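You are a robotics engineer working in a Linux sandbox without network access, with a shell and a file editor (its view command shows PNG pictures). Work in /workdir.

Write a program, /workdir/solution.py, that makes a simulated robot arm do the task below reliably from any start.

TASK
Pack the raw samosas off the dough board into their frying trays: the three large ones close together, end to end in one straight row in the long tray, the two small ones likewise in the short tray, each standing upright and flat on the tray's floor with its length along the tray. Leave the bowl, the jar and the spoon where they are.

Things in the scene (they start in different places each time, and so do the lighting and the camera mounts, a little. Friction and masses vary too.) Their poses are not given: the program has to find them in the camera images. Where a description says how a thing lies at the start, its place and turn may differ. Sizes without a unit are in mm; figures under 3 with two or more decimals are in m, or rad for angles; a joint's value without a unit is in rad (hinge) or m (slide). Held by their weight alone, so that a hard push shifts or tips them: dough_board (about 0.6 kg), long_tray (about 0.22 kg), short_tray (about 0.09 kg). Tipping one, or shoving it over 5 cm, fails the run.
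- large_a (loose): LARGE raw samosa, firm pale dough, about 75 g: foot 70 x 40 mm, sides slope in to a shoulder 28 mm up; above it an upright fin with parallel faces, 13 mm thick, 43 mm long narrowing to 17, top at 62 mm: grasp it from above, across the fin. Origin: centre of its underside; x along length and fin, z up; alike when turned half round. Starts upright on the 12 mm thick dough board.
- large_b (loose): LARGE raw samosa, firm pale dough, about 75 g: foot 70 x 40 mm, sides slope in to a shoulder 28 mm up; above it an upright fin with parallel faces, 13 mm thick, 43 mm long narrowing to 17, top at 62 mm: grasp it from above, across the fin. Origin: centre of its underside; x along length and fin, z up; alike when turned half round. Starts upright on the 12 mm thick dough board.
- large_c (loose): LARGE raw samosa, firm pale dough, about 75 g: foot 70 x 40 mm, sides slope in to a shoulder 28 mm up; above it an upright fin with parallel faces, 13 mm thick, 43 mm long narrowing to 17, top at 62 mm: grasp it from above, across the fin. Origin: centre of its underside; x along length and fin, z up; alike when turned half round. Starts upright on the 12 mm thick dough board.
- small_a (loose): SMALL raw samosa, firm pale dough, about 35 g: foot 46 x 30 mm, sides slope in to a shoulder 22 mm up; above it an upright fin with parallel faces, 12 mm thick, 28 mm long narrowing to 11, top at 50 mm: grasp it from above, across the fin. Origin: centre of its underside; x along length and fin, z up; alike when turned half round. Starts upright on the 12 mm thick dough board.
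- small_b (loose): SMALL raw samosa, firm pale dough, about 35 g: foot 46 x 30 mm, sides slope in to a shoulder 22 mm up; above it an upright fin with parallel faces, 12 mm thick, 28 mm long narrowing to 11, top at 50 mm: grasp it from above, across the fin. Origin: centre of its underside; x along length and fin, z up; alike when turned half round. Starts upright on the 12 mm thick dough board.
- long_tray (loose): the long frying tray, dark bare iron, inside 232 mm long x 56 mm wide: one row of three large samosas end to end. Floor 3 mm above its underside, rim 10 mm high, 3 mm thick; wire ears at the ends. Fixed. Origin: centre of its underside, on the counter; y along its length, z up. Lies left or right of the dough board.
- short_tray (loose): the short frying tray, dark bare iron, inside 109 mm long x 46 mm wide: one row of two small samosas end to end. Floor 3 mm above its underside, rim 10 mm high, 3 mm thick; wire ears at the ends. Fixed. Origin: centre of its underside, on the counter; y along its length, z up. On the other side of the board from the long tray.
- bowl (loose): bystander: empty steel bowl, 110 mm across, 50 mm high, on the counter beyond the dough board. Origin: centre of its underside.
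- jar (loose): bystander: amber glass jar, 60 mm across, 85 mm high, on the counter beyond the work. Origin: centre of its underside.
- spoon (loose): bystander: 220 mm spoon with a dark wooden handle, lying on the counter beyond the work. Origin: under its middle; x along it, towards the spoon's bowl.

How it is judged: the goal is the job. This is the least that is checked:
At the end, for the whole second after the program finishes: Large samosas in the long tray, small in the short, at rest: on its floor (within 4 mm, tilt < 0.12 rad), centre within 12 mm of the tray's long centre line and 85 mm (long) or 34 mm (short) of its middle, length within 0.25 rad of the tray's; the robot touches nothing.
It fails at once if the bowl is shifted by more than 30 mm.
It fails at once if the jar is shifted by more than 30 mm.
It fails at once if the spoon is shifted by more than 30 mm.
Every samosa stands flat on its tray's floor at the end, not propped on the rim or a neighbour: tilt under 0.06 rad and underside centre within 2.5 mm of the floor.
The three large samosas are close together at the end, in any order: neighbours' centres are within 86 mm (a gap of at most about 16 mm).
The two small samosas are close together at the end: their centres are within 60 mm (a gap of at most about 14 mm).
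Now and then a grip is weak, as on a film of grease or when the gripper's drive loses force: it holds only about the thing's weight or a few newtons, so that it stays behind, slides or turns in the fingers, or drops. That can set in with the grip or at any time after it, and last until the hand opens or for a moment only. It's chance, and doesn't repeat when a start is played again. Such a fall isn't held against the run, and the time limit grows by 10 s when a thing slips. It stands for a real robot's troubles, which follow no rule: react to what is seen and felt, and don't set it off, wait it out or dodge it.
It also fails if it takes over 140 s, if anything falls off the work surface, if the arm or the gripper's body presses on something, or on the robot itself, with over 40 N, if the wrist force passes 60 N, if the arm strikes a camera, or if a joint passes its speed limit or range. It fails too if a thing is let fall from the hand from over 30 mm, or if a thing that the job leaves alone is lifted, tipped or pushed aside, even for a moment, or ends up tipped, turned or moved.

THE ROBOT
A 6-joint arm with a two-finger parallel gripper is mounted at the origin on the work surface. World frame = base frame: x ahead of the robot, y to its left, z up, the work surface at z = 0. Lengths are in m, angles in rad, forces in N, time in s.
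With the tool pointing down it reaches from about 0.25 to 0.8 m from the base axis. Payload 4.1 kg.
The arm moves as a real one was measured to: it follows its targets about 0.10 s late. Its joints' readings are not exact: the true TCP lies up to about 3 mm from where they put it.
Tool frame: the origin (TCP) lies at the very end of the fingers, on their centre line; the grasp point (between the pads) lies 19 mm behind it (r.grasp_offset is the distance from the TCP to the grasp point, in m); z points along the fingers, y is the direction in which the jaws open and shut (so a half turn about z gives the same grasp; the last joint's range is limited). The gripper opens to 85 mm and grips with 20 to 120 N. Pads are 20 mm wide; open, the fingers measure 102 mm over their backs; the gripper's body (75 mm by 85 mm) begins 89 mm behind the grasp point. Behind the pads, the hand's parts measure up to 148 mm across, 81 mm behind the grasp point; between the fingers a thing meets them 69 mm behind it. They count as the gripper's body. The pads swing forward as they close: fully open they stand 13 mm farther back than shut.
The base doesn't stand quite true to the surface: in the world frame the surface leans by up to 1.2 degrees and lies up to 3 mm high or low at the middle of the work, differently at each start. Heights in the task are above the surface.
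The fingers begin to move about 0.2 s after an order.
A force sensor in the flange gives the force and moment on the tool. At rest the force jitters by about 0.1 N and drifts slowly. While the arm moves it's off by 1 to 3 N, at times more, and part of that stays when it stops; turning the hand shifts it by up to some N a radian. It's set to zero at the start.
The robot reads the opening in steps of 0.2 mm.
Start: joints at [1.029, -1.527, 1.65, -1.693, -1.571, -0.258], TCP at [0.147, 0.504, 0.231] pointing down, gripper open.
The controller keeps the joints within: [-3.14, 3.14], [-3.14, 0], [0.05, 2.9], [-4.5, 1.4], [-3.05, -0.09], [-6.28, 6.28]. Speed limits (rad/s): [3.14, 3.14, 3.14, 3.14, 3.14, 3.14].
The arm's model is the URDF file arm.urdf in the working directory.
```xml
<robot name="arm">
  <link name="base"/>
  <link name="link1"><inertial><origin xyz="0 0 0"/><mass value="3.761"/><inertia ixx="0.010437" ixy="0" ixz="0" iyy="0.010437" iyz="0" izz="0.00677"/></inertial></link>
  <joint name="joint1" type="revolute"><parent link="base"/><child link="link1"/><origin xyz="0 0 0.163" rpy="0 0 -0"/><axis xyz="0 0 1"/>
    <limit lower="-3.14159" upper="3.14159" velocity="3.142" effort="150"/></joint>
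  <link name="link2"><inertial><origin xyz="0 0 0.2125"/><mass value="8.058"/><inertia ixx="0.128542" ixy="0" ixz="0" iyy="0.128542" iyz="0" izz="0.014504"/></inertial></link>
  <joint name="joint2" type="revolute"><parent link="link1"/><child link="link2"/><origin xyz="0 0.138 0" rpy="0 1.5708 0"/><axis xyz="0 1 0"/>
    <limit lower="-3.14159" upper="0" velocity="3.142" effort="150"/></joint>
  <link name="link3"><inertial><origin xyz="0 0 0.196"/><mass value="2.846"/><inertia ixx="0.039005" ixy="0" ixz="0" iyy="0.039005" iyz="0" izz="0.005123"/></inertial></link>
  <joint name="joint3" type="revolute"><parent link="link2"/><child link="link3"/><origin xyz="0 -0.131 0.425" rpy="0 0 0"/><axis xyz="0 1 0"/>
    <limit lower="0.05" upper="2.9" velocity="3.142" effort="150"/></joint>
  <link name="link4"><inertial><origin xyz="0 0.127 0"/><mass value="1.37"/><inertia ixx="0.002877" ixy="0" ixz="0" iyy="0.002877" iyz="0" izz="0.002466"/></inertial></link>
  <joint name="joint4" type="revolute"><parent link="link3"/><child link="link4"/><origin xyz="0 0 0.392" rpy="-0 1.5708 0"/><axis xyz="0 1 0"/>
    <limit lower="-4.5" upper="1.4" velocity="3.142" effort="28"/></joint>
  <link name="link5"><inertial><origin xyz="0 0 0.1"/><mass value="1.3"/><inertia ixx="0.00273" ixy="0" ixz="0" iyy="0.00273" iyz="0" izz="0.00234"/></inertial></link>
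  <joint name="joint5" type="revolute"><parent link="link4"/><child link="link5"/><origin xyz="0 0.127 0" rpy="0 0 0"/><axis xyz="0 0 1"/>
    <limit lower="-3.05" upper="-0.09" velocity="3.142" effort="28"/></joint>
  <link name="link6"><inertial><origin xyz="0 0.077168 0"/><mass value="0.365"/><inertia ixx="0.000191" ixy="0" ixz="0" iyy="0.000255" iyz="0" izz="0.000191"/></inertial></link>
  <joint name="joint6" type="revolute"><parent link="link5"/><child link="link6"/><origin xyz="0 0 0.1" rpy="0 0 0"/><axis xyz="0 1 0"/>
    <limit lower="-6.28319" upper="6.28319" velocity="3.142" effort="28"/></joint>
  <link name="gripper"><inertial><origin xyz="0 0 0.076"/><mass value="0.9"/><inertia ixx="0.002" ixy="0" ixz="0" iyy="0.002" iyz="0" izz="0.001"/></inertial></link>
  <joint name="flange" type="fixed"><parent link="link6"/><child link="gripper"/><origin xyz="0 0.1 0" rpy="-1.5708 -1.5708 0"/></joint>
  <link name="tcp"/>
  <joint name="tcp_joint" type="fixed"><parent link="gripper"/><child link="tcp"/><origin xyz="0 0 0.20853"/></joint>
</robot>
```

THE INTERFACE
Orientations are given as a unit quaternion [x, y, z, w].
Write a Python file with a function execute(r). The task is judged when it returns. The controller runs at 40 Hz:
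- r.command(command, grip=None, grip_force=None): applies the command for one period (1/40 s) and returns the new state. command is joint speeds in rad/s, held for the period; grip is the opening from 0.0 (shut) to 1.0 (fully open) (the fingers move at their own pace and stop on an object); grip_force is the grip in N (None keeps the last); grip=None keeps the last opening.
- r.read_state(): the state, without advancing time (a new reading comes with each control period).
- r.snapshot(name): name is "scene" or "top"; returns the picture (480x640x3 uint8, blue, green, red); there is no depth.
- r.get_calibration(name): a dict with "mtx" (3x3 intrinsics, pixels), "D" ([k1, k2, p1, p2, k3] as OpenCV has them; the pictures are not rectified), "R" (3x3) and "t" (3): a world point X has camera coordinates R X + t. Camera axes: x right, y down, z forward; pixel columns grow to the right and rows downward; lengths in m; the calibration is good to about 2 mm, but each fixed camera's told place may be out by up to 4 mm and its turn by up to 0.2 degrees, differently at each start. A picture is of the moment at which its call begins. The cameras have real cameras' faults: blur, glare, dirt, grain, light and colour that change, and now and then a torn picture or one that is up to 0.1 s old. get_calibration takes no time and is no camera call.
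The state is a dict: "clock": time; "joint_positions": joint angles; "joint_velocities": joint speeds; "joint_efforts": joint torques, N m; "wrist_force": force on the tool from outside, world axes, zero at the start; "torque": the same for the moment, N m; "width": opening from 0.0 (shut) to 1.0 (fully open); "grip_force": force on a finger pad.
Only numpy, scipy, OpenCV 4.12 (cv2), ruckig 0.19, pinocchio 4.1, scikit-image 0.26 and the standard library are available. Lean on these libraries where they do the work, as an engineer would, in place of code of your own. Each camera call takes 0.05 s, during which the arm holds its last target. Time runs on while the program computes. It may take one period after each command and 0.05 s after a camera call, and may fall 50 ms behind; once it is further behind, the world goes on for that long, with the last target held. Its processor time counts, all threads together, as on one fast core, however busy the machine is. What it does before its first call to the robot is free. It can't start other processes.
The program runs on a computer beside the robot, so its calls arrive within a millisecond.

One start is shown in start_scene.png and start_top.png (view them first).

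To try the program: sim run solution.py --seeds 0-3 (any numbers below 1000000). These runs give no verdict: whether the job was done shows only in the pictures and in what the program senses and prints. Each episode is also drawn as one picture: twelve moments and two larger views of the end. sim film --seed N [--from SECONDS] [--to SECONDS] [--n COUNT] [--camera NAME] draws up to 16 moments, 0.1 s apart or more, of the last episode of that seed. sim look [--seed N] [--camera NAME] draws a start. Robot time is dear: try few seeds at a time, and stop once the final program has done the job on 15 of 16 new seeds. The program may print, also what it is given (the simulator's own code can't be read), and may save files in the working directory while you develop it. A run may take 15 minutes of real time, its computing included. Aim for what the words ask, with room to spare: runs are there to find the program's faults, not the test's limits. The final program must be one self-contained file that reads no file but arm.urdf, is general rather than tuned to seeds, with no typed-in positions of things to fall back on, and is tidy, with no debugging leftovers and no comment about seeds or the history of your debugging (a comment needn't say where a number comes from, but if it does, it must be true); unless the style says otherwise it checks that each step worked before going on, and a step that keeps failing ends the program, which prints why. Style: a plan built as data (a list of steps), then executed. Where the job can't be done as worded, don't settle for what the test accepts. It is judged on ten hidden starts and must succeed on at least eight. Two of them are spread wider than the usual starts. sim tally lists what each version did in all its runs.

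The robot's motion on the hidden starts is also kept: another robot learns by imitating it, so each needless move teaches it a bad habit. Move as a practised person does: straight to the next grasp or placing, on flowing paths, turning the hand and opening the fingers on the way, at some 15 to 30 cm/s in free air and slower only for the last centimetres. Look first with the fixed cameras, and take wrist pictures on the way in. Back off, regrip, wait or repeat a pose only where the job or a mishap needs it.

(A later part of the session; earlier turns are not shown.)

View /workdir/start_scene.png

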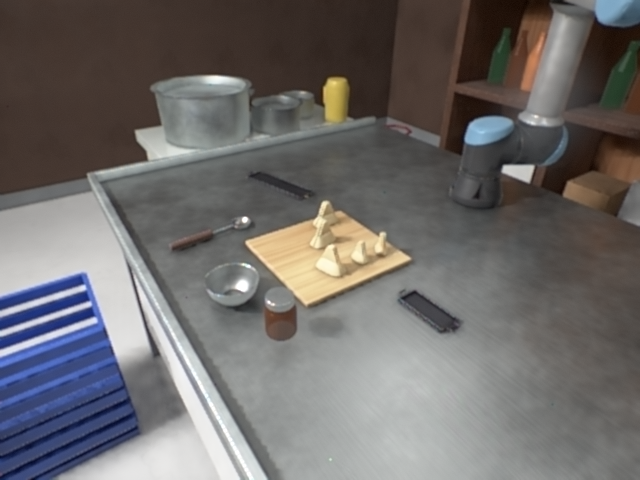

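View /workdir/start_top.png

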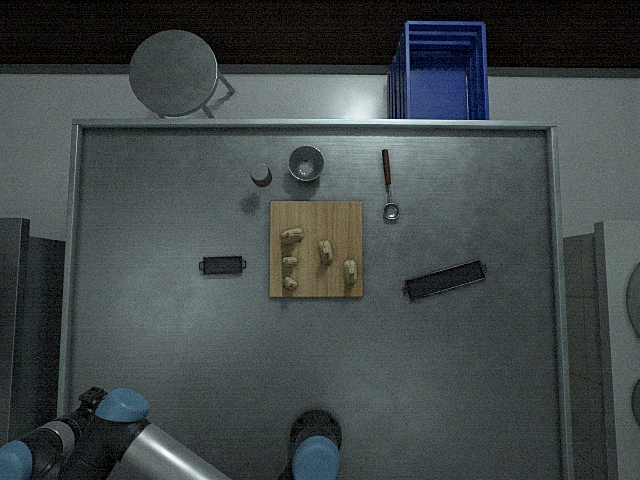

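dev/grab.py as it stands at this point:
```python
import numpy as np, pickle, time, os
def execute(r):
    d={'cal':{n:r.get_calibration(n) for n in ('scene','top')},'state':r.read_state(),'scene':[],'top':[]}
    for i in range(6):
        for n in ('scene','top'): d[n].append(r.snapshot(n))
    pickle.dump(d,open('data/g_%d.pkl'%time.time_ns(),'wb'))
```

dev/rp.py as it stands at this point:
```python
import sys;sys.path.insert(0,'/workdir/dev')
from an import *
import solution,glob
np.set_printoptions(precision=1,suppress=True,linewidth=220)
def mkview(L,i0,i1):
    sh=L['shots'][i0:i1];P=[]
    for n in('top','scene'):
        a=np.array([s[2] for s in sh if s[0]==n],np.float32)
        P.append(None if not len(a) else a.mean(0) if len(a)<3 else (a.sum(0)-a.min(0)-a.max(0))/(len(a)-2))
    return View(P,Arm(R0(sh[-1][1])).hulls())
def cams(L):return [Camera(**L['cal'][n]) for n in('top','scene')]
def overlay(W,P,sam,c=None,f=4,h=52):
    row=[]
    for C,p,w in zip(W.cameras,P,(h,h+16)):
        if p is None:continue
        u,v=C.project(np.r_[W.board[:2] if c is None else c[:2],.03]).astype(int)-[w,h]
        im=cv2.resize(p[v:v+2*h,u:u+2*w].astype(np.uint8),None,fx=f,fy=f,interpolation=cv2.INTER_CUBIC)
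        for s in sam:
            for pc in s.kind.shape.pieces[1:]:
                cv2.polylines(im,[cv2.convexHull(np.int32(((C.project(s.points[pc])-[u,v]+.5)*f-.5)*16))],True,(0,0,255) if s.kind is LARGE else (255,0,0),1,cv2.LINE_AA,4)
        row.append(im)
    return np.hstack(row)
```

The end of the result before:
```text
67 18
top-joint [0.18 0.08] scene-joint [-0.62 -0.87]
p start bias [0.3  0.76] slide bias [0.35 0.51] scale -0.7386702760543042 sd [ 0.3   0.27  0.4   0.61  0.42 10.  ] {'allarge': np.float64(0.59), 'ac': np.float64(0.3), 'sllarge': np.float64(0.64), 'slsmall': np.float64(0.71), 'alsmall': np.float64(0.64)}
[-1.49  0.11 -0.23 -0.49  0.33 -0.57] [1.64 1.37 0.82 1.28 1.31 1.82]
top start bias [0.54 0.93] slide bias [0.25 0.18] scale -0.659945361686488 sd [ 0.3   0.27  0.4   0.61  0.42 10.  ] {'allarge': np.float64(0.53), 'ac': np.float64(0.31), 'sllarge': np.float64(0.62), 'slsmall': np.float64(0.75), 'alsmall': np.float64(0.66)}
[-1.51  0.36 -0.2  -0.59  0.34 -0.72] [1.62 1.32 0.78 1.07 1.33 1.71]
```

```bash
cd /workdir; sed -i 's/^    return x\n\n//' solution.py; grep -n "dbg\|DEV\|seed" solution.py; python -m pyflakes solution.py 2>/dev/null; awk 'length>120' solution.py; sim run solution.py --seeds 100-115
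```

```bash
cd /workdir; sed -n '1,/^# -* the arm/p' solution.py | head -420
```

```text
seed 100: ran (38.69 s, 2.84 s of it while the program computed)
  peaks (forces smoothed over 0.04 s; joint_speed as a share of its limit): {'wrist_N': 14.57, 'joint_speed': 0.65}
  printed:
    At 12.3 s a large samosa slipped out of the fingers.
    All five samosas stand in their trays.
seed 101: ran (36.58 s, 3.66 s of it while the program computed)
  peaks (forces smoothed over 0.04 s; joint_speed as a share of its limit): {'wrist_N': 18.12, 'joint_speed': 0.29}
  printed:
    At 25.0 s a small samosa touched down 6 mm early.
    All five samosas stand in their trays.
seed 102: ran (37.63 s, 2.83 s of it while the program computed)
  peaks (forces smoothed over 0.04 s; joint_speed as a share of its limit): {'wrist_N': 16.27, 'joint_speed': 0.31}
  printed:
    At 9.3 s a large samosa touched down 7 mm early.
    All five samosas stand in their trays.
seed 103: stopped at 31.15 s: the force at the wrist passed 60 N (31.15 s, 3.89 s of it while the program computed)
  peaks (forces smoothed over 0.04 s; joint_speed as a share of its limit): {'wrist_N': 62.95, 'joint_speed': 0.35}
seed 104: ran (34.95 s, 2.52 s of it while the program computed)
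  peaks (forces smoothed over 0.04 s; joint_speed as a share of its limit): {'wrist_N': 21.56, 'joint_speed': 0.35}
  printed:
    All five samosas stand in their trays.
seed 105: ran (35.63 s, 2.3 s of it while the program computed)
  peaks (forces smoothed over 0.04 s; joint_speed as a share of its limit): {'wrist_N': 18.19, 'joint_speed': 0.46}
  printed:
    All five samosas stand in their trays.
seed 106: ran (32.62 s, 2.17 s of it while the program computed)
  peaks (forces smoothed over 0.04 s; joint_speed as a share of its limit): {'wrist_N': 21.46, 'joint_speed': 0.61}
  printed:
    All five samosas stand in their trays.
seed 107: ran (36.42 s, 2.12 s of it while the program computed)
  peaks (forces smoothed over 0.04 s; joint_speed as a share of its limit): {'wrist_N': 16.17, 'joint_speed': 0.55}
  printed:
    All five samosas stand in their trays.
seed 108: ran (38.18 s, 2.76 s of it while the program computed)
  peaks (forces smoothed over 0.04 s; joint_speed as a share of its limit): {'wrist_N': 12.13, 'joint_speed': 0.51}
  printed:
    At 9.2 s a large samosa touched down 5 mm early.
    All five samosas stand in their trays.
seed 109: ran (39.68 s, 3.15 s of it while the program computed)
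  peaks (forces smoothed over 0.04 s; joint_speed as a share of its limit): {'wrist_N': 16.03, 'joint_speed': 0.57}
  printed:
    At 17.6 s a large samosa slipped out of the fingers.
    At 24.1 s a large samosa touched down 6 mm early.
    All five samosas stand in their trays.
seed 110: ran (34.74 s, 2.42 s of it while the program computed)
  peaks (forces smoothed over 0.04 s; joint_speed as a share of its limit): {'wrist_N': 16.72, 'joint_speed': 0.47}
  printed:
    All five samosas stand in their trays.
seed 111: ran (37.91 s, 3.51 s of it while the program computed)
  peaks (forces smoothed over 0.04 s; joint_speed as a share of its limit): {'wrist_N': 18.01, 'joint_speed': 0.39}
  printed:
    At 33.5 s a small samosa touched down 5 mm early.
    All five samosas stand in their trays.
seed 112: ran (40.27 s, 3.97 s of it while the program computed)
  peaks (forces smoothed over 0.04 s; joint_speed as a share of its limit): {'wrist_N': 17.65, 'joint_speed': 0.3}
  printed:
    At 23.8 s a small samosa slipped out of the fingers.
    All five samosas stand in their trays.
seed 113: ran (34.98 s, 2.68 s of it while the program computed)
  peaks (forces smoothed over 0.04 s; joint_speed as a share of its limit): {'wrist_N': 17.81, 'joint_speed': 0.43}
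  printed:
    All five samosas stand in their trays.
seed 114: ran (33.53 s, 2.26 s of it while the program computed)
  peaks (forces smoothed over 0.04 s; joint_speed as a share of its limit): {'wrist_N': 18.67, 'joint_speed': 0.31}
  printed:
    All five samosas stand in their trays.
seed 115: ran (42.93 s, 3.12 s of it while the program computed)
  peaks (forces smoothed over 0.04 s; joint_speed as a share of its limit): {'wrist_N': 22.02, 'joint_speed': 0.39}
  printed:
    At 6.1 s a large samosa slipped out of the fingers.
    At 22.4 s a large samosa slipped out of the fingers.
    All five samosas stand in their trays.
seed 100 drawn, picture: /workdir/pics/film_70_100.png
seed 101 drawn, picture: /workdir/pics/film_70_101.png
seed 102 drawn, picture: /workdir/pics/film_70_102.png
seed 103 drawn, picture: /workdir/pics/film_70_103.png
seed 104 drawn, picture: /workdir/pics/film_70_104.png
seed 105 drawn, picture: /workdir/pics/film_70_105.png
seed 106 drawn, picture: /workdir/pics/film_70_106.png
seed 107 drawn, picture: /workdir/pics/film_70_107.png
seed 108 drawn, picture: /workdir/pics/film_70_108.png
seed 109 drawn, picture: /workdir/pics/film_70_109.png
seed 110 drawn, picture: /workdir/pics/film_70_110.png
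seed 111 drawn, picture: /workdir/pics/film_70_111.png
seed 112 drawn, picture: /workdir/pics/film_70_112.png
seed 113 drawn, picture: /workdir/pics/film_70_113.png
seed 114 drawn, picture: /workdir/pics/film_70_114.png
seed 115 drawn, picture: /workdir/pics/film_70_115.png
16 run
```

```text
"""Packs five samosas from the dough board into their two frying trays.

Both fixed cameras are read by fitting drawn models of the things to their pictures. The job is then
planned as a list of steps. Each samosa is set down by touch and looked at where it stands, which also
teaches the program the small offset between the cameras and the arm. After a mishap it looks again
and plans afresh.
"""
import itertools
from collections import Counter
from dataclasses import dataclass, field

import cv2
import numpy as np
import pinocchio as pin
import ruckig
from scipy.optimize import least_squares, linear_sum_assignment

cv2.setNumThreads(1)

MM = 1e-3
UP = np.array([0.0, 0.0, 1.0])
BOARD_THICKNESS = 12 * MM
TRAY_FLOOR, TRAY_RIM, TRAY_WALL = 3 * MM, 10 * MM, 3 * MM
WORK_AREA = ((0.25, 0.80), (-0.65, 0.65))  # x and y ranges that are searched for things
BYSTANDER_HEIGHT = 85 * MM  # the jar, the tallest of the things beyond the board
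END_ALLOWANCE = 1.5 * MM  # more room is left to a tray's ends than between the samosas


class Failure(Exception):
    """The job cannot go on."""


class Mishap(Exception):
    """A step went wrong in a way that calls for a new look and a new plan."""


# ---------------------------------------------------------------- shapes

def turn(yaw):
    c, s = np.cos(yaw), np.sin(yaw)
    return np.array([[c, -s, 0.0], [s, c, 0.0], [0.0, 0.0, 1.0]])


def heading(yaw):
    return np.array([np.cos(yaw), np.sin(yaw)])


def half_turns(angle):
    """The angle brought into +-pi/2 by half turns."""
    return (angle + np.pi / 2) % np.pi - np.pi / 2


def outline(length, width, z, radius=0.0):
    """Anticlockwise corners of a level rectangle, rounded if a radius is given."""
    arc = np.linspace(0, np.pi / 2, 3) if radius else [0.0]
    return np.array([[sx * (length / 2 - radius) + radius * np.cos(a + k * np.pi / 2),
                      sy * (width / 2 - radius) + radius * np.sin(a + k * np.pi / 2), z]
                     for k, (sx, sy) in enumerate([(1, 1), (-1, 1), (-1, -1), (1, -1)]) for a in arc])


class Shape:
    """A mesh of convex pieces, each lofted between a lower and an upper outline."""

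    def __init__(self, *pieces):
        self.points = np.vstack([ring for piece in pieces for ring in piece])
        self.faces, self.pieces, first = [], [], 0
        for lower, _ in pieces:
            n = len(lower)
            low, high = first + np.arange(n), first + n + np.arange(n)
            self.faces += [np.array([low[i - 1], low[i], high[i], high[i - 1]]) for i in range(n)]
            self.faces += [high, low[::-1]]
            self.pieces.append(slice(first, first + 2 * n))
            first += 2 * n
        polygons = [self.points[face] for face in self.faces]
        self.centres = np.array([p.mean(0) for p in polygons])
        normals = np.array([np.cross(p, np.roll(p, -1, 0)).sum(0) for p in polygons])
        self.normals = normals / np.linalg.norm(normals, axis=1, keepdims=True)


class Kind:
    """One size of samosa and its tray; the sizes are given in mm."""

    def __init__(self, name, count, foot, shoulder, fin, top, tray):
        self.name, self.count = name, count
        self.length, self.width = np.array(foot) * MM
        self.shoulder, self.top = shoulder * MM, top * MM
        self.fin_length, self.fin_tip, self.fin_thickness = np.array(fin) * MM
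        self.tray_length, self.tray_width = np.array(tray) * MM
        trim, fin = 1.5 * MM, self.fin_thickness - 1.5 * MM  # drawing widens a shape by a part of a pixel
        sole, hem = (outline(self.length - trim, self.width - trim, z, 0.35 * self.width) for z in (0.0, 5 * MM))
        neck, tip = outline(self.fin_length, fin, self.shoulder), outline(self.fin_tip - 2 * trim, fin, self.top)
        self.shape = Shape((sole, hem), (hem, outline(self.fin_length, fin + MM, self.shoulder, 5 * MM)), (neck, tip))
        self.lying_roll = np.pi / 2 + np.arctan2(self.width - self.fin_thickness, 2 * (self.top - 5 * MM))


LARGE = Kind("large", 3, foot=(70, 40), shoulder=28, fin=(43, 17, 13), top=62, tray=(232, 56))
SMALL = Kind("small", 2, foot=(46, 30), shoulder=22, fin=(28, 11, 12), top=50, tray=(109, 46))
KINDS = (LARGE, SMALL)


# ---------------------------------------------------------------- cameras and model fitting

class Camera:
    def __init__(self, mtx, D, R, t):
        self.mtx, self.D, self.R, self.t = (np.asarray(a, float) for a in (mtx, D, R, t))
        self.centre = -self.R.T @ self.t

    def moved(self, shift, rotation):
        R = self.R @ cv2.Rodrigues(np.asarray(rotation))[0]
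        return Camera(self.mtx, self.D, R, -R @ (self.centre + shift))

    def project(self, points):
        """Pixels of world points of any array shape (cv2.projectPoints is too slow for the fits)."""
        p = points @ self.R.T + self.t
        x, y = p[..., 0] / p[..., 2], p[..., 1] / p[..., 2]
        k1, k2, p1, p2, k3 = self.D
        rr = x * x + y * y
        gain = 1 + rr * (k1 + rr * (k2 + rr * k3)) + 2 * (p1 * y + p2 * x)
        return np.stack([x * gain + p2 * rr, y * gain + p1 * rr], -1) * self.mtx.diagonal()[:2] + self.mtx[:2, 2]

    def locate(self, pixels, z):
        """The points at heights z that are seen at the pixels."""
        rays = cv2.undistortPoints(np.asarray(pixels, float).reshape(-1, 1, 2), self.mtx, self.D)[:, 0]
        rays = np.column_stack([rays, np.ones(len(rays))]) @ self.R
        return self.centre + rays * ((z - self.centre[2]) / rays[:, 2])[:, None]


class Canvas:
    """A window of a camera's picture into which models are drawn, finer than its pixels."""
    FINE = 4

    def __init__(self, camera, points, margin):
        uv = camera.project(points)
        self.camera = camera
        self.corner = np.clip(np.floor(uv.min(0) - margin), 0, [632, 472]).astype(int)
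        self.size = np.clip(np.ceil(uv.max(0) + margin), self.corner + 8, [640, 480]).astype(int) - self.corner

    def crop(self, picture):
        (u, v), (w, h) = self.corner, self.size
        return picture[v:v + h, u:u + w]

    def _fine(self, points):
        uv = (self.camera.project(points) - self.corner + 0.5) * self.FINE - 0.5
        return np.round(np.clip(uv, -1e4, 1e4) * 16).astype(np.int32)

    def _coarse(self, sheet):
        return cv2.resize(sheet, tuple(self.size), interpolation=cv2.INTER_AREA).astype(np.float32) / 255

    def cover(self, *hulls):
        """How much of each pixel the convex hulls of the point sets cover."""
        sheet = np.zeros(self.size[::-1] * self.FINE, np.uint8)
        for points in hulls:
            cv2.fillConvexPoly(sheet, cv2.convexHull(self._fine(points)), 255, shift=4)
        return self._coarse(sheet)

    def shade(self, shape, R, p):
        """Four layers: the cover, and the cover weighted by each part of the surface normal."""
        sheet = np.zeros((*self.size[::-1] * self.FINE, 4), np.uint8)
        uv, normals = self._fine(shape.points @ R.T + p), shape.normals @ R.T
        rays = self.camera.centre - p - shape.centres @ R.T
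        facing, colours = (rays * normals).sum(1) > 0, (127.5 + 127 * normals).tolist()
        for i in np.argsort(-(rays ** 2).sum(1)):
            if facing[i]:
                cv2.fillConvexPoly(sheet, uv[shape.faces[i]], [255] + colours[i], shift=4)
        return self._coarse(sheet)


def blur(image, sigma):
    return cv2.GaussianBlur(image, (0, 0), sigma)


def grown(cover, pixels):
    disc = cv2.getStructuringElement(cv2.MORPH_ELLIPSE, (2 * pixels + 1,) * 2)
    return cv2.dilate((cover > 0.3).astype(np.uint8), disc) > 0


class Patch:
    """Pixels to be explained as a mix of drawn layers. The colour of each layer is found by
    regression, so nothing depends on the lighting; draw(parameters) gives the layers."""

    def __init__(self, canvas, picture, mask, draw, trust=1.0):
        self.mask, self.draw, self.trust = mask, draw, trust
        self.pixels = blur(canvas.crop(picture), 0.5)[mask].astype(float)
        v, u = np.nonzero(mask)
        u, v = u / canvas.size[0] - 0.5, v / canvas.size[1] - 0.5
        self.backdrop = np.column_stack([np.ones(len(u)), u, v, u * u, u * v, v * v])
        self.weights = np.ones(len(u))

    def layers(self, x):
        sharp = self.draw(x)
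        return np.hstack([blur(sharp, 0.8)[self.mask], blur(sharp, 1.8)[self.mask]])

    def explain(self, layers):
        """Robust regression; gives the whitened residuals and colours, and the log of the misfit."""
        A = np.hstack([layers, self.backdrop])
        for _ in range(2):
            weighted = A.T * self.weights
            solver = np.linalg.inv(weighted @ A + 1e-3 * np.eye(A.shape[1])) @ weighted
            colours = solver @ self.pixels
            residual = self.pixels - A @ colours
            spread = (residual.T * self.weights) @ residual / self.weights.sum() + 0.3 * np.eye(3)
            whiten = np.linalg.inv(np.linalg.cholesky(spread)).T
            self.weights = 1 / (1 + ((residual @ whiten) ** 2).sum(1) / 12)
        return residual @ whiten, colours[:layers.shape[1]] @ whiten, A, solver, np.linalg.slogdet(spread)[1]

    def misfit(self, x):
        self.weights[:] = 1
        return len(self.pixels) * self.explain(self.layers(x))[-1]

    def linearise(self, x, steps):
        layers = self.layers(x)
        residual, colours, A, solver, _ = self.explain(layers)
        root = np.sqrt(self.trust * self.weights)[:, None]
        slopes = [(self.layers(x + step) - self.layers(x - step)) @ colours / 2 for step in np.diag(steps)]
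        J = np.column_stack([((s - A @ (solver @ s)) * root).ravel() for s in slopes])
        return J.T @ J, J.T @ (residual * root).ravel()


def fit(patches, start, steps, rounds=6):
    """Gauss-Newton fit of the patches' shared parameters; gives them and their covariance."""
    x, steps = np.array(start, float), np.array(steps, float)
    for _ in range(rounds):
        terms = [patch.linearise(x, steps) for patch in patches]
        H = sum(h for h, _ in terms) + 0.2 * np.eye(len(x))
        move = np.clip(np.linalg.solve(H, sum(g for _, g in terms)), -4, 4)
        x += move * steps
        if np.abs(move).max() < 0.12:
            break
    return x, 16 * np.linalg.inv(H) * np.outer(steps, steps)  # neighbouring pixels' errors are not independent


def placed(points, x):
    return points @ turn(x[2]).T + [x[0], x[1], 0.0]


def local(points, x):
    """The points' (along, across) in the frame of something at (x, y, yaw)."""
    return (points[..., :2] - x[:2]) @ turn(x[2])[:2, :2]


def within(points, x, size):
    return (np.abs(local(points, x)) < np.asarray(size) / 2).all(-1)


def plan_view(camera, picture, z, cell):
    """The picture laid out on the level plane z over the work area; rows run along x."""
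    (x0, x1), (y0, y1) = WORK_AREA
    grid = np.stack(np.meshgrid(np.arange(x0, x1, cell), np.arange(y0, y1, cell), [z], indexing="ij"), -1)[:, :, 0]
    return cv2.remap(picture, camera.project(grid).astype(np.float32), None, cv2.INTER_LINEAR,
                     borderMode=cv2.BORDER_REPLICATE), grid


# ---------------------------------------------------------------- board and trays

def board_corners(x, z=BOARD_THICKNESS):
    return placed(outline(x[3], x[4], z), x)


def spot_board(camera, picture):
    """Rough (x, y, yaw, length, width) of the board: the largest wood-coloured region."""
    view, grid = plan_view(camera, blur(picture, 1.0), BOARD_THICKNESS, 3 * MM)
    warmth = (view[..., 2] - view[..., 0]) / (view.sum(2) + 30)
    warmth -= np.median(warmth)
    wood = (warmth > 0.4 * np.percentile(warmth, 96)).astype(np.uint8)
    wood = cv2.morphologyEx(wood, cv2.MORPH_OPEN, np.ones((11, 11), np.uint8))
    _, labels, stats, _ = cv2.connectedComponentsWithStats(wood)
    region = grid[labels == 1 + np.argmax(stats[1:, cv2.CC_STAT_AREA])][:, :2]
    centre, size, angle = cv2.minAreaRect(region.astype(np.float32))
    return np.array([*centre, np.radians(angle), *size])


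def fit_board(camera, picture, x, free=5):
    """Refines the first `free` of the board's parameters on its edges in one picture."""
    for band in (7, 4):
        canvas = Canvas(camera, board_corners(x), band + 4)
        v, u = np.indices(canvas.size[::-1], np.float32) / canvas.size.max() - 0.5

        def draw(head):
            both = np.r_[head, x[free:]]
            top, bottom = board_corners(both), board_corners(both, 0.0)
            face = canvas.cover(top)
            seen = [i for i in range(4) if np.cross(top[i] - top[i - 1], UP) @ (camera.centre - top[i]) > 0]
            return np.dstack([face, face * u, face * v]
                             + [canvas.cover(np.vstack([top[[i - 1, i]], bottom[[i - 1, i]]])) for i in seen])

        cover = canvas.cover(board_corners(x))
        patch = Patch(canvas, picture, grown(cover, band) & grown(1 - cover, band), draw)
        x = np.r_[fit([patch], x[:free], [1.5 * MM, 1.5 * MM, 0.01, 3 * MM, 3 * MM][:free], 5)[0], x[free:]]
    return x


def spot_trays(camera, picture, board, known=None):
    """Rough (x, y, yaw) of each kind's tray: dark rectangles, one on either side of the board,
    and near the `known` poses if those are given."""
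    cell = 4 * MM
    view, grid = plan_view(camera, blur(np.log(picture.mean(2) + 10), 0.8), TRAY_RIM / 2, cell)
    slope = np.array(np.gradient(blur(view, 0.8)))
    slope /= np.linalg.norm(slope, axis=0) + 0.03  # faint edges under glare count nearly as much as strong ones
    slope[:, within(grid, board, board[3:] + 16 * MM)] = 0
    slope = np.pad(slope, ((0, 0), (40, 40), (40, 40)))
    rows, columns = view.shape
    beside = (grid[..., 1] - board[1]) / (min(board[3:]) / 2)
    best = {}
    for yaw in np.arange(0, np.pi, np.pi / 60):
        axes = turn(yaw)[:2, :2].T.astype(np.float32)
        along, across = np.tensordot(axes, slope, 1)
        for kind in KINDS:
            def edge(layer, a, b):
                spots = np.round(np.column_stack(np.broadcast_arrays(a, b)) @ axes / cell).astype(int) + 40
                return sum(layer[i:i + rows, j:j + columns] for i, j in spots) / len(spots)

            a, b = kind.tray_length / 2 + TRAY_WALL, kind.tray_width / 2 + TRAY_WALL
            run = np.linspace(-0.85, 0.85, 8)
            edges = [edge(across, a * run, b), -edge(across, a * run, -b),
                     edge(along, a, b * run[[0, 3, 4, 7]]), -edge(along, -a, b * run[[0, 3, 4, 7]])]
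            score = np.mean(edges, 0) + 0.3 * np.min(edges, 0)
            if known:
                score[~within(grid, known[kind], (0.12, 0.12))] = -np.inf
            for side in (1, -1):
                allowed = np.where(side * beside > 1, score, -np.inf)
                i = np.unravel_index(np.argmax(allowed), allowed.shape)
                best[kind, side] = max(best.get((kind, side), (-np.inf,)), (allowed[i], *grid[i][:2], yaw))
    side = max((1, -1), key=lambda s: best[LARGE, s][0] + best[SMALL, -s][0])
    return {LARGE: np.array(best[LARGE, side][1:]), SMALL: np.array(best[SMALL, -side][1:])}


def tray_hull(kind, x):
    size = kind.tray_length + 2 * TRAY_WALL, kind.tray_width + 2 * TRAY_WALL
    return placed(np.vstack([outline(*size, 0.0), outline(*size, TRAY_RIM)]), x)


def tray_ends(kind, x):
    return placed(np.array([[-kind.tray_length / 2, 0, TRAY_RIM / 2], [kind.tray_length / 2, 0, TRAY_RIM / 2]]), x)


def fit_tray(camera, picture, kind, x, hidden=()):
    """Refines a tray's (x, y, yaw) on its outline and its ears in one picture, leaving out the `hidden` hulls."""
    opening = outline(kind.tray_length - 2 * MM, kind.tray_width - 2 * MM, TRAY_RIM)
    outer, inner = (outline(kind.tray_length + 2 * (15 * MM + wire), 2 * (11 * MM + wire), TRAY_RIM - MM)
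                    for wire in (1.3 * MM, -1.7 * MM))
    for band in (6, 4):
        canvas = Canvas(camera, tray_hull(kind, x), band + 10)
        v, u = np.indices(canvas.size[::-1], np.float32) / canvas.size.max() - 0.5

        def draw(x):
            hull = canvas.cover(tray_hull(kind, x))
            ears = (canvas.cover(placed(outer, x)) - canvas.cover(placed(inner, x))) * (1 - hull)
            return np.dstack([hull, ears, hull * u, hull * v, canvas.cover(placed(opening, x))])

        mask = grown(draw(x)[..., :2].sum(2), band)
        mask &= ~grown(canvas.cover(*hidden), 2)
        if mask.sum() < 200:
            break
        x = fit([Patch(canvas, picture, mask, draw)], x, [1.5 * MM, 1.5 * MM, 0.02], 4)[0]
    return x


def align(cameras, pixels, heights, doubts):
    """Bundle adjustment on landmarks of known heights above the counter, seen at `pixels` by the top
    and the scene camera, give or take `doubts`. Gives corrected cameras, the counter's plane and the landmarks."""
    marks = cameras[0].locate(pixels[0], np.array(heights))
    spread = np.array(([2.3 * MM] * 3 + [0.0016] * 3) * 2 + [1.8 * MM, 0.01, 0.01])
    middle = marks.mean(0)

    def unpack(x):
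        d = x[:15] * spread
        plane = np.array([d[13], d[14], d[12] - d[13:] @ middle[:2]])
        points = marks.copy()
        points[:, :2] += x[15:].reshape(-1, 2) * MM
        points[:, 2] += points[:, :2] @ plane[:2] + plane[2]
        return [camera.moved(e[:3], e[3:]) for camera, e in zip(cameras, d[:12].reshape(2, 6))], plane, points

    def residuals(x):
        moved, _, points = unpack(x)
        top, scene = [camera.project(points) - uv for camera, uv in zip(moved, pixels)]
        return np.r_[top.ravel() / 0.2, np.arcsinh(scene / doubts[:, None]).ravel(), x[:15]]

    solution = least_squares(residuals, np.zeros(15 + 2 * len(marks)), method="lm", xtol=1e-3, ftol=1e-4)
    return unpack(solution.x)


# ---------------------------------------------------------------- samosas

@dataclass(eq=False)
class Samosa:
    kind: Kind
    pose: np.ndarray  # x, y, yaw, z, roll, pitch of the centre of its underside
    slot: int = None  # its place in its tray's row, once it stands there
    astray: bool = False  # it may have moved far, or fallen, since it was last seen

    @property
    def position(self):
        return self.pose[[0, 1, 3]]

    @property
    def rotation(self):
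        (cr, cp), (sr, sp) = np.cos(self.pose[4:]), np.sin(self.pose[4:])
        return turn(self.pose[2]) @ [[cp, sp * sr, sp * cr], [0, cr, -sr], [-sp, cp * sr, cp * cr]]

    @property
    def tilt(self):
        return np.arccos(np.clip(self.rotation[2, 2], -1, 1))

    @property
    def points(self):
        return self.kind.shape.points @ self.rotation.T + self.position

    @property
    def middle(self):
        return self.position + self.rotation[:, 2] * self.kind.top / 3

    def shade(self, canvas):
        return canvas.shade(self.kind.shape, self.rotation, self.position + SIGHT_LIFT * UP)


@dataclass
class View:
    """The top and the scene camera's pictures (either may be None), and hulls of the robot in them."""
    pictures: list
    robot: list = field(default_factory=list)
```

```bash
cd /workdir; sim film --seed 103 --from 24 --to 31.2 --n 16;  sim film --seed 103 --from 29.7 --to 31.2 --n 6 --camera top
```

View /workdir/pics/film_70_103.png

```text
picture: /workdir/pics/part_4_103.png
picture: /workdir/pics/part_5_103.png
```

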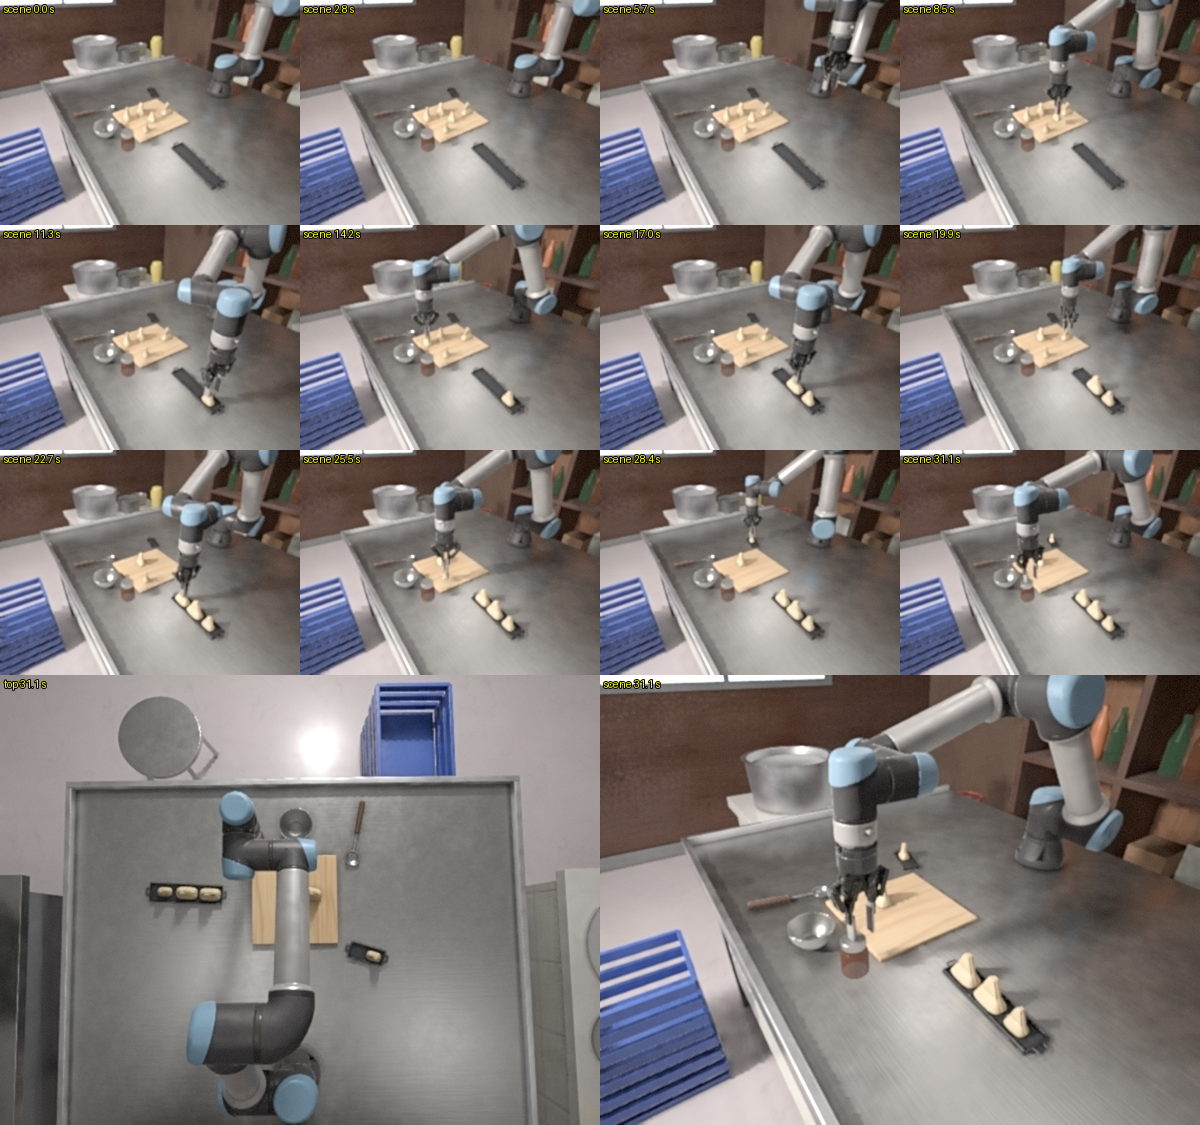

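```bash
cd /workdir; cat > dev/grab.py <<'E'
import numpy as np, pickle
def execute(r):
    d={'cal':{n:r.get_calibration(n) for n in ('scene','top')},'scene':[],'top':[]}
    for i in range(4):
        for n in ('top','scene'): d[n].append(r.snapshot(n))
    k='%.5f'%d['cal']['top']['t'][0];print(k)
    pickle.dump(d,open('data/h_%s.pkl'%k,'wb'))
E
sim run dev/grab.py --seeds 103 | grep -A1 printed; sim run dev/grab.py --seeds 200-247 | tail -1
cat > dev/t13.py <<'E'
from rp import *
import full,time
from multiprocessing import Pool
def pics(d):
    P=[]
    for n in('top','scene'):
        a=np.array(d[n][:4],np.float32);P.append((a.sum(0)-a.min(0)-a.max(0))/2)
    return P
def one(f):
    d=pickle.load(open(f,'rb'));P=pics(d);t=time.process_time();C=[full.Camera(**d['cal'][n]) for n in('top','scene')]
    b0=full.spot_board(C[0],P[0])
    try:W=full.Workspace(C,full.View(P))
    except full.Failure as e:return f+' '+str(e)+str(b0*1e3),None
    t=time.process_time()-t;C=W.cameras[0];im=cv2.resize(P[0][170:340,120:530].astype(np.uint8),None,fx=1.2,fy=1.2)
    for pts,c in [(full.board_corners(W.board),(0,255,0))]+[(full.tray_hull(k,W.trays[k])[4:],(0,255,255)) for k in full.KINDS]+[(s.points[:12],(0,0,255) if s.kind is full.LARGE else (255,0,0)) for s in W.samosas]:
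        cv2.polylines(im,[np.int32(((C.project(pts)-[120,170]+.5)*1.2-.5)*16)],True,c,1,cv2.LINE_AA,4)
    return '%s %.1f %s %s %s %s %s'%(f[5:14],t,np.sort(b0[3:])*1e3,np.sort(W.board[3:])*1e3,W.dbg[1].min(),W.dbg[2].min(),W.plane[:2]*1e3),im
if __name__=='__main__':
    with Pool(4) as p:R=p.map(one,sorted(glob.glob('data/%s_*'%sys.argv[1])))
    print('\n'.join(r[0] for r in R));T=[r[1] for r in R if r[1] is not None];T+=[T[0]*0]*(-len(T)%4)
    cv2.imwrite('data/v.png',np.vstack([np.hstack(T[i:i+4]) for i in range(0,len(T),4)]))
E
OMP_NUM_THREADS=1 python dev/t13.py h
```

View /workdir/data/v.png

```text
  printed:
    -0.00181
48 run
h_-0.0003 2.0 [282. 294.] [277.8 288.2] 3480.0 1469.0 [7.  7.1]
h_-0.0004 2.1 [282. 297.] [278.1 285.9] 3476.0 864.0 [ -2.  -17.8]
h_-0.0016 2.1 [279. 294.] [277.8 288.1] 2944.0 1467.0 [ 2.3 -1.7]
h_-0.0018 3.8 [294. 339.] [276.  315.5] 1956.0 -357.0 [4.3 4.6]
h_-0.0029 1.8 [285. 294.] [278.  288.1] 3102.0 1237.0 [4.7 5.2]
h_-0.0041 1.9 [282. 297.] [278.5 288.8] 2690.0 1986.0 [ 1.7 -0.7]
h_-0.0045 1.9 [282. 297.] [278.9 288.3] 3789.0 1604.0 [-3.6  2.7]
h_-0.0048 2.1 [282. 294.] [277.6 287.4] 1855.0 698.0 [ 4.2 -4.5]
h_-0.0079 1.7 [282. 291.] [277.6 287.3] 2448.0 840.0 [-6.4 -4.4]
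h_-0.0085 1.8 [285. 297.] [277.8 287.9] 2476.0 1113.0 [-3.1 10.3]
h_-0.0086 2.4 [282. 291.] [278.5 288.9] 1815.0 1081.0 [ 7.  -2.6]
h_-0.0091 1.7 [279. 294.] [277.8 287.7] 2282.0 485.0 [  0.  -12.5]
h_-0.0115 1.7 [282. 294.] [279.8 288.9] 3449.0 1441.0 [10.1 12.8]
h_-0.0119 1.9 [282. 291.] [278.3 288.2] 3265.0 1120.0 [-4.9 13.1]
h_-0.0127 1.9 [279. 294.] [277.4 287.5] 3605.0 1842.0 [-8.6 -7.4]
h_-0.0138 1.9 [282. 294.] [277.7 287.7] 2870.0 1832.0 [5.5 0.7]
h_-0.0165 2.0 [282. 294.] [277.2 287.4] 1912.0 536.0 [4.1 5.7]
h_-0.0169 1.8 [279. 291.] [277.3 288. ] 2865.0 1877.0 [-6.1  3.8]
h_-0.0190 2.0 [282. 294.] [278.3 288.1] 3391.0 1395.0 [ 7.  -6.7]
h_-0.0196 1.9 [282. 291.] [277.8 287.8] 3498.0 1800.0 [-2.9 11.4]
h_-0.0197 2.0 [285. 294.] [278.3 288.3] 3246.0 836.0 [-1.3 -8.2]
h_-0.0201 1.8 [282. 291.] [276.4 286.1] 3544.0 1535.0 [-10.7   1.5]
h_-0.0218 2.1 [279. 291.] [278.7 288.8] 2143.0 738.0 [-5.  -2.3]
h_-0.0218 1.9 [279. 294.] [278.1 288.2] 3034.0 2139.0 [ 3. 12.]
h_-0.0226 2.0 [285. 294.] [277.1 287.5] 3611.0 314.0 [-6.2  0.1]
h_-0.0230 2.6 [279. 294.] [277.5 288.7] 2215.0 339.0 [-0.4  4.6]
h_-0.0233 2.4 [282. 294.] [277.4 287.6] 2053.0 1051.0 [5.7 7.9]
h_-0.0238 1.8 [279. 294.] [277.3 287.2] 2970.0 1013.0 [-5.6  2.6]
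h_-0.0239 1.9 [282. 291.] [277.4 287.2] 2448.0 1457.0 [ 9.  -5.3]
h_-0.0254 2.1 [282. 297.] [277.5 287.8] 1607.0 151.0 [10.7 -9. ]
h_-0.0269 2.3 [282. 297.] [278.1 287.8] 2033.0 1133.0 [-6.8  9.1]
h_-0.0377 1.9 [282. 291.] [276.2 287. ] 3479.0 2084.0 [ -7.6 -11.5]
h_-0.0386 1.8 [282. 291.] [279.3 289. ] 3211.0 1326.0 [ 4.8 -0.8]
h_-0.0430 2.4 [288. 312.] [277.7 286.9] 1496.0 342.0 [ 5.6 -1.8]
h_0.00364 1.7 [282. 291.] [278.9 288.1] 2655.0 911.0 [ 3.4 10.2]
h_0.00393 1.8 [282. 294.] [277.8 287.5] 2748.0 1466.0 [ 1.8 -4.8]
h_0.00412 1.8 [282. 294.] [279.2 288.4] 3943.0 1826.0 [ 5.3 -5.8]
h_0.00478 1.8 [282. 291.] [277.9 287.8] 2648.0 838.0 [-9.1  0.1]
h_0.00524 1.9 [279. 294.] [278.5 288.7] 3011.0 1332.0 [ -1.9 -11.5]
h_0.00900 1.9 [282. 294.] [277.6 287.8] 2887.0 1211.0 [-3.6 -6.2]
h_0.01057 1.8 [282. 294.] [278.5 288.9] 3750.0 1641.0 [12.7 -6.3]
h_0.01132 1.9 [276. 291.] [277.2 286.9] 2748.0 1558.0 [  1.8 -13.9]
h_0.01473 2.0 [276. 291.] [276.3 286.9] 3290.0 1746.0 [ 8.  -4.6]
h_0.01571 1.9 [279. 288.] [276.8 286.6] 3451.0 1649.0 [-0.6  5.6]
h_0.01581 1.8 [279. 291.] [277.4 287.7] 2509.0 1518.0 [ 3.1 13.8]
h_0.01596 2.4 [282. 294.] [278.2 287.8] 2020.0 422.0 [-1.4  0.1]
h_0.01962 1.8 [285. 291.] [277.7 287.5] 2488.0 928.0 [-9.9 -1.5]
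h_0.03014 1.8 [279. 297.] [277.6 287.7] 3732.0 1702.0 [-3.   3.7]
```

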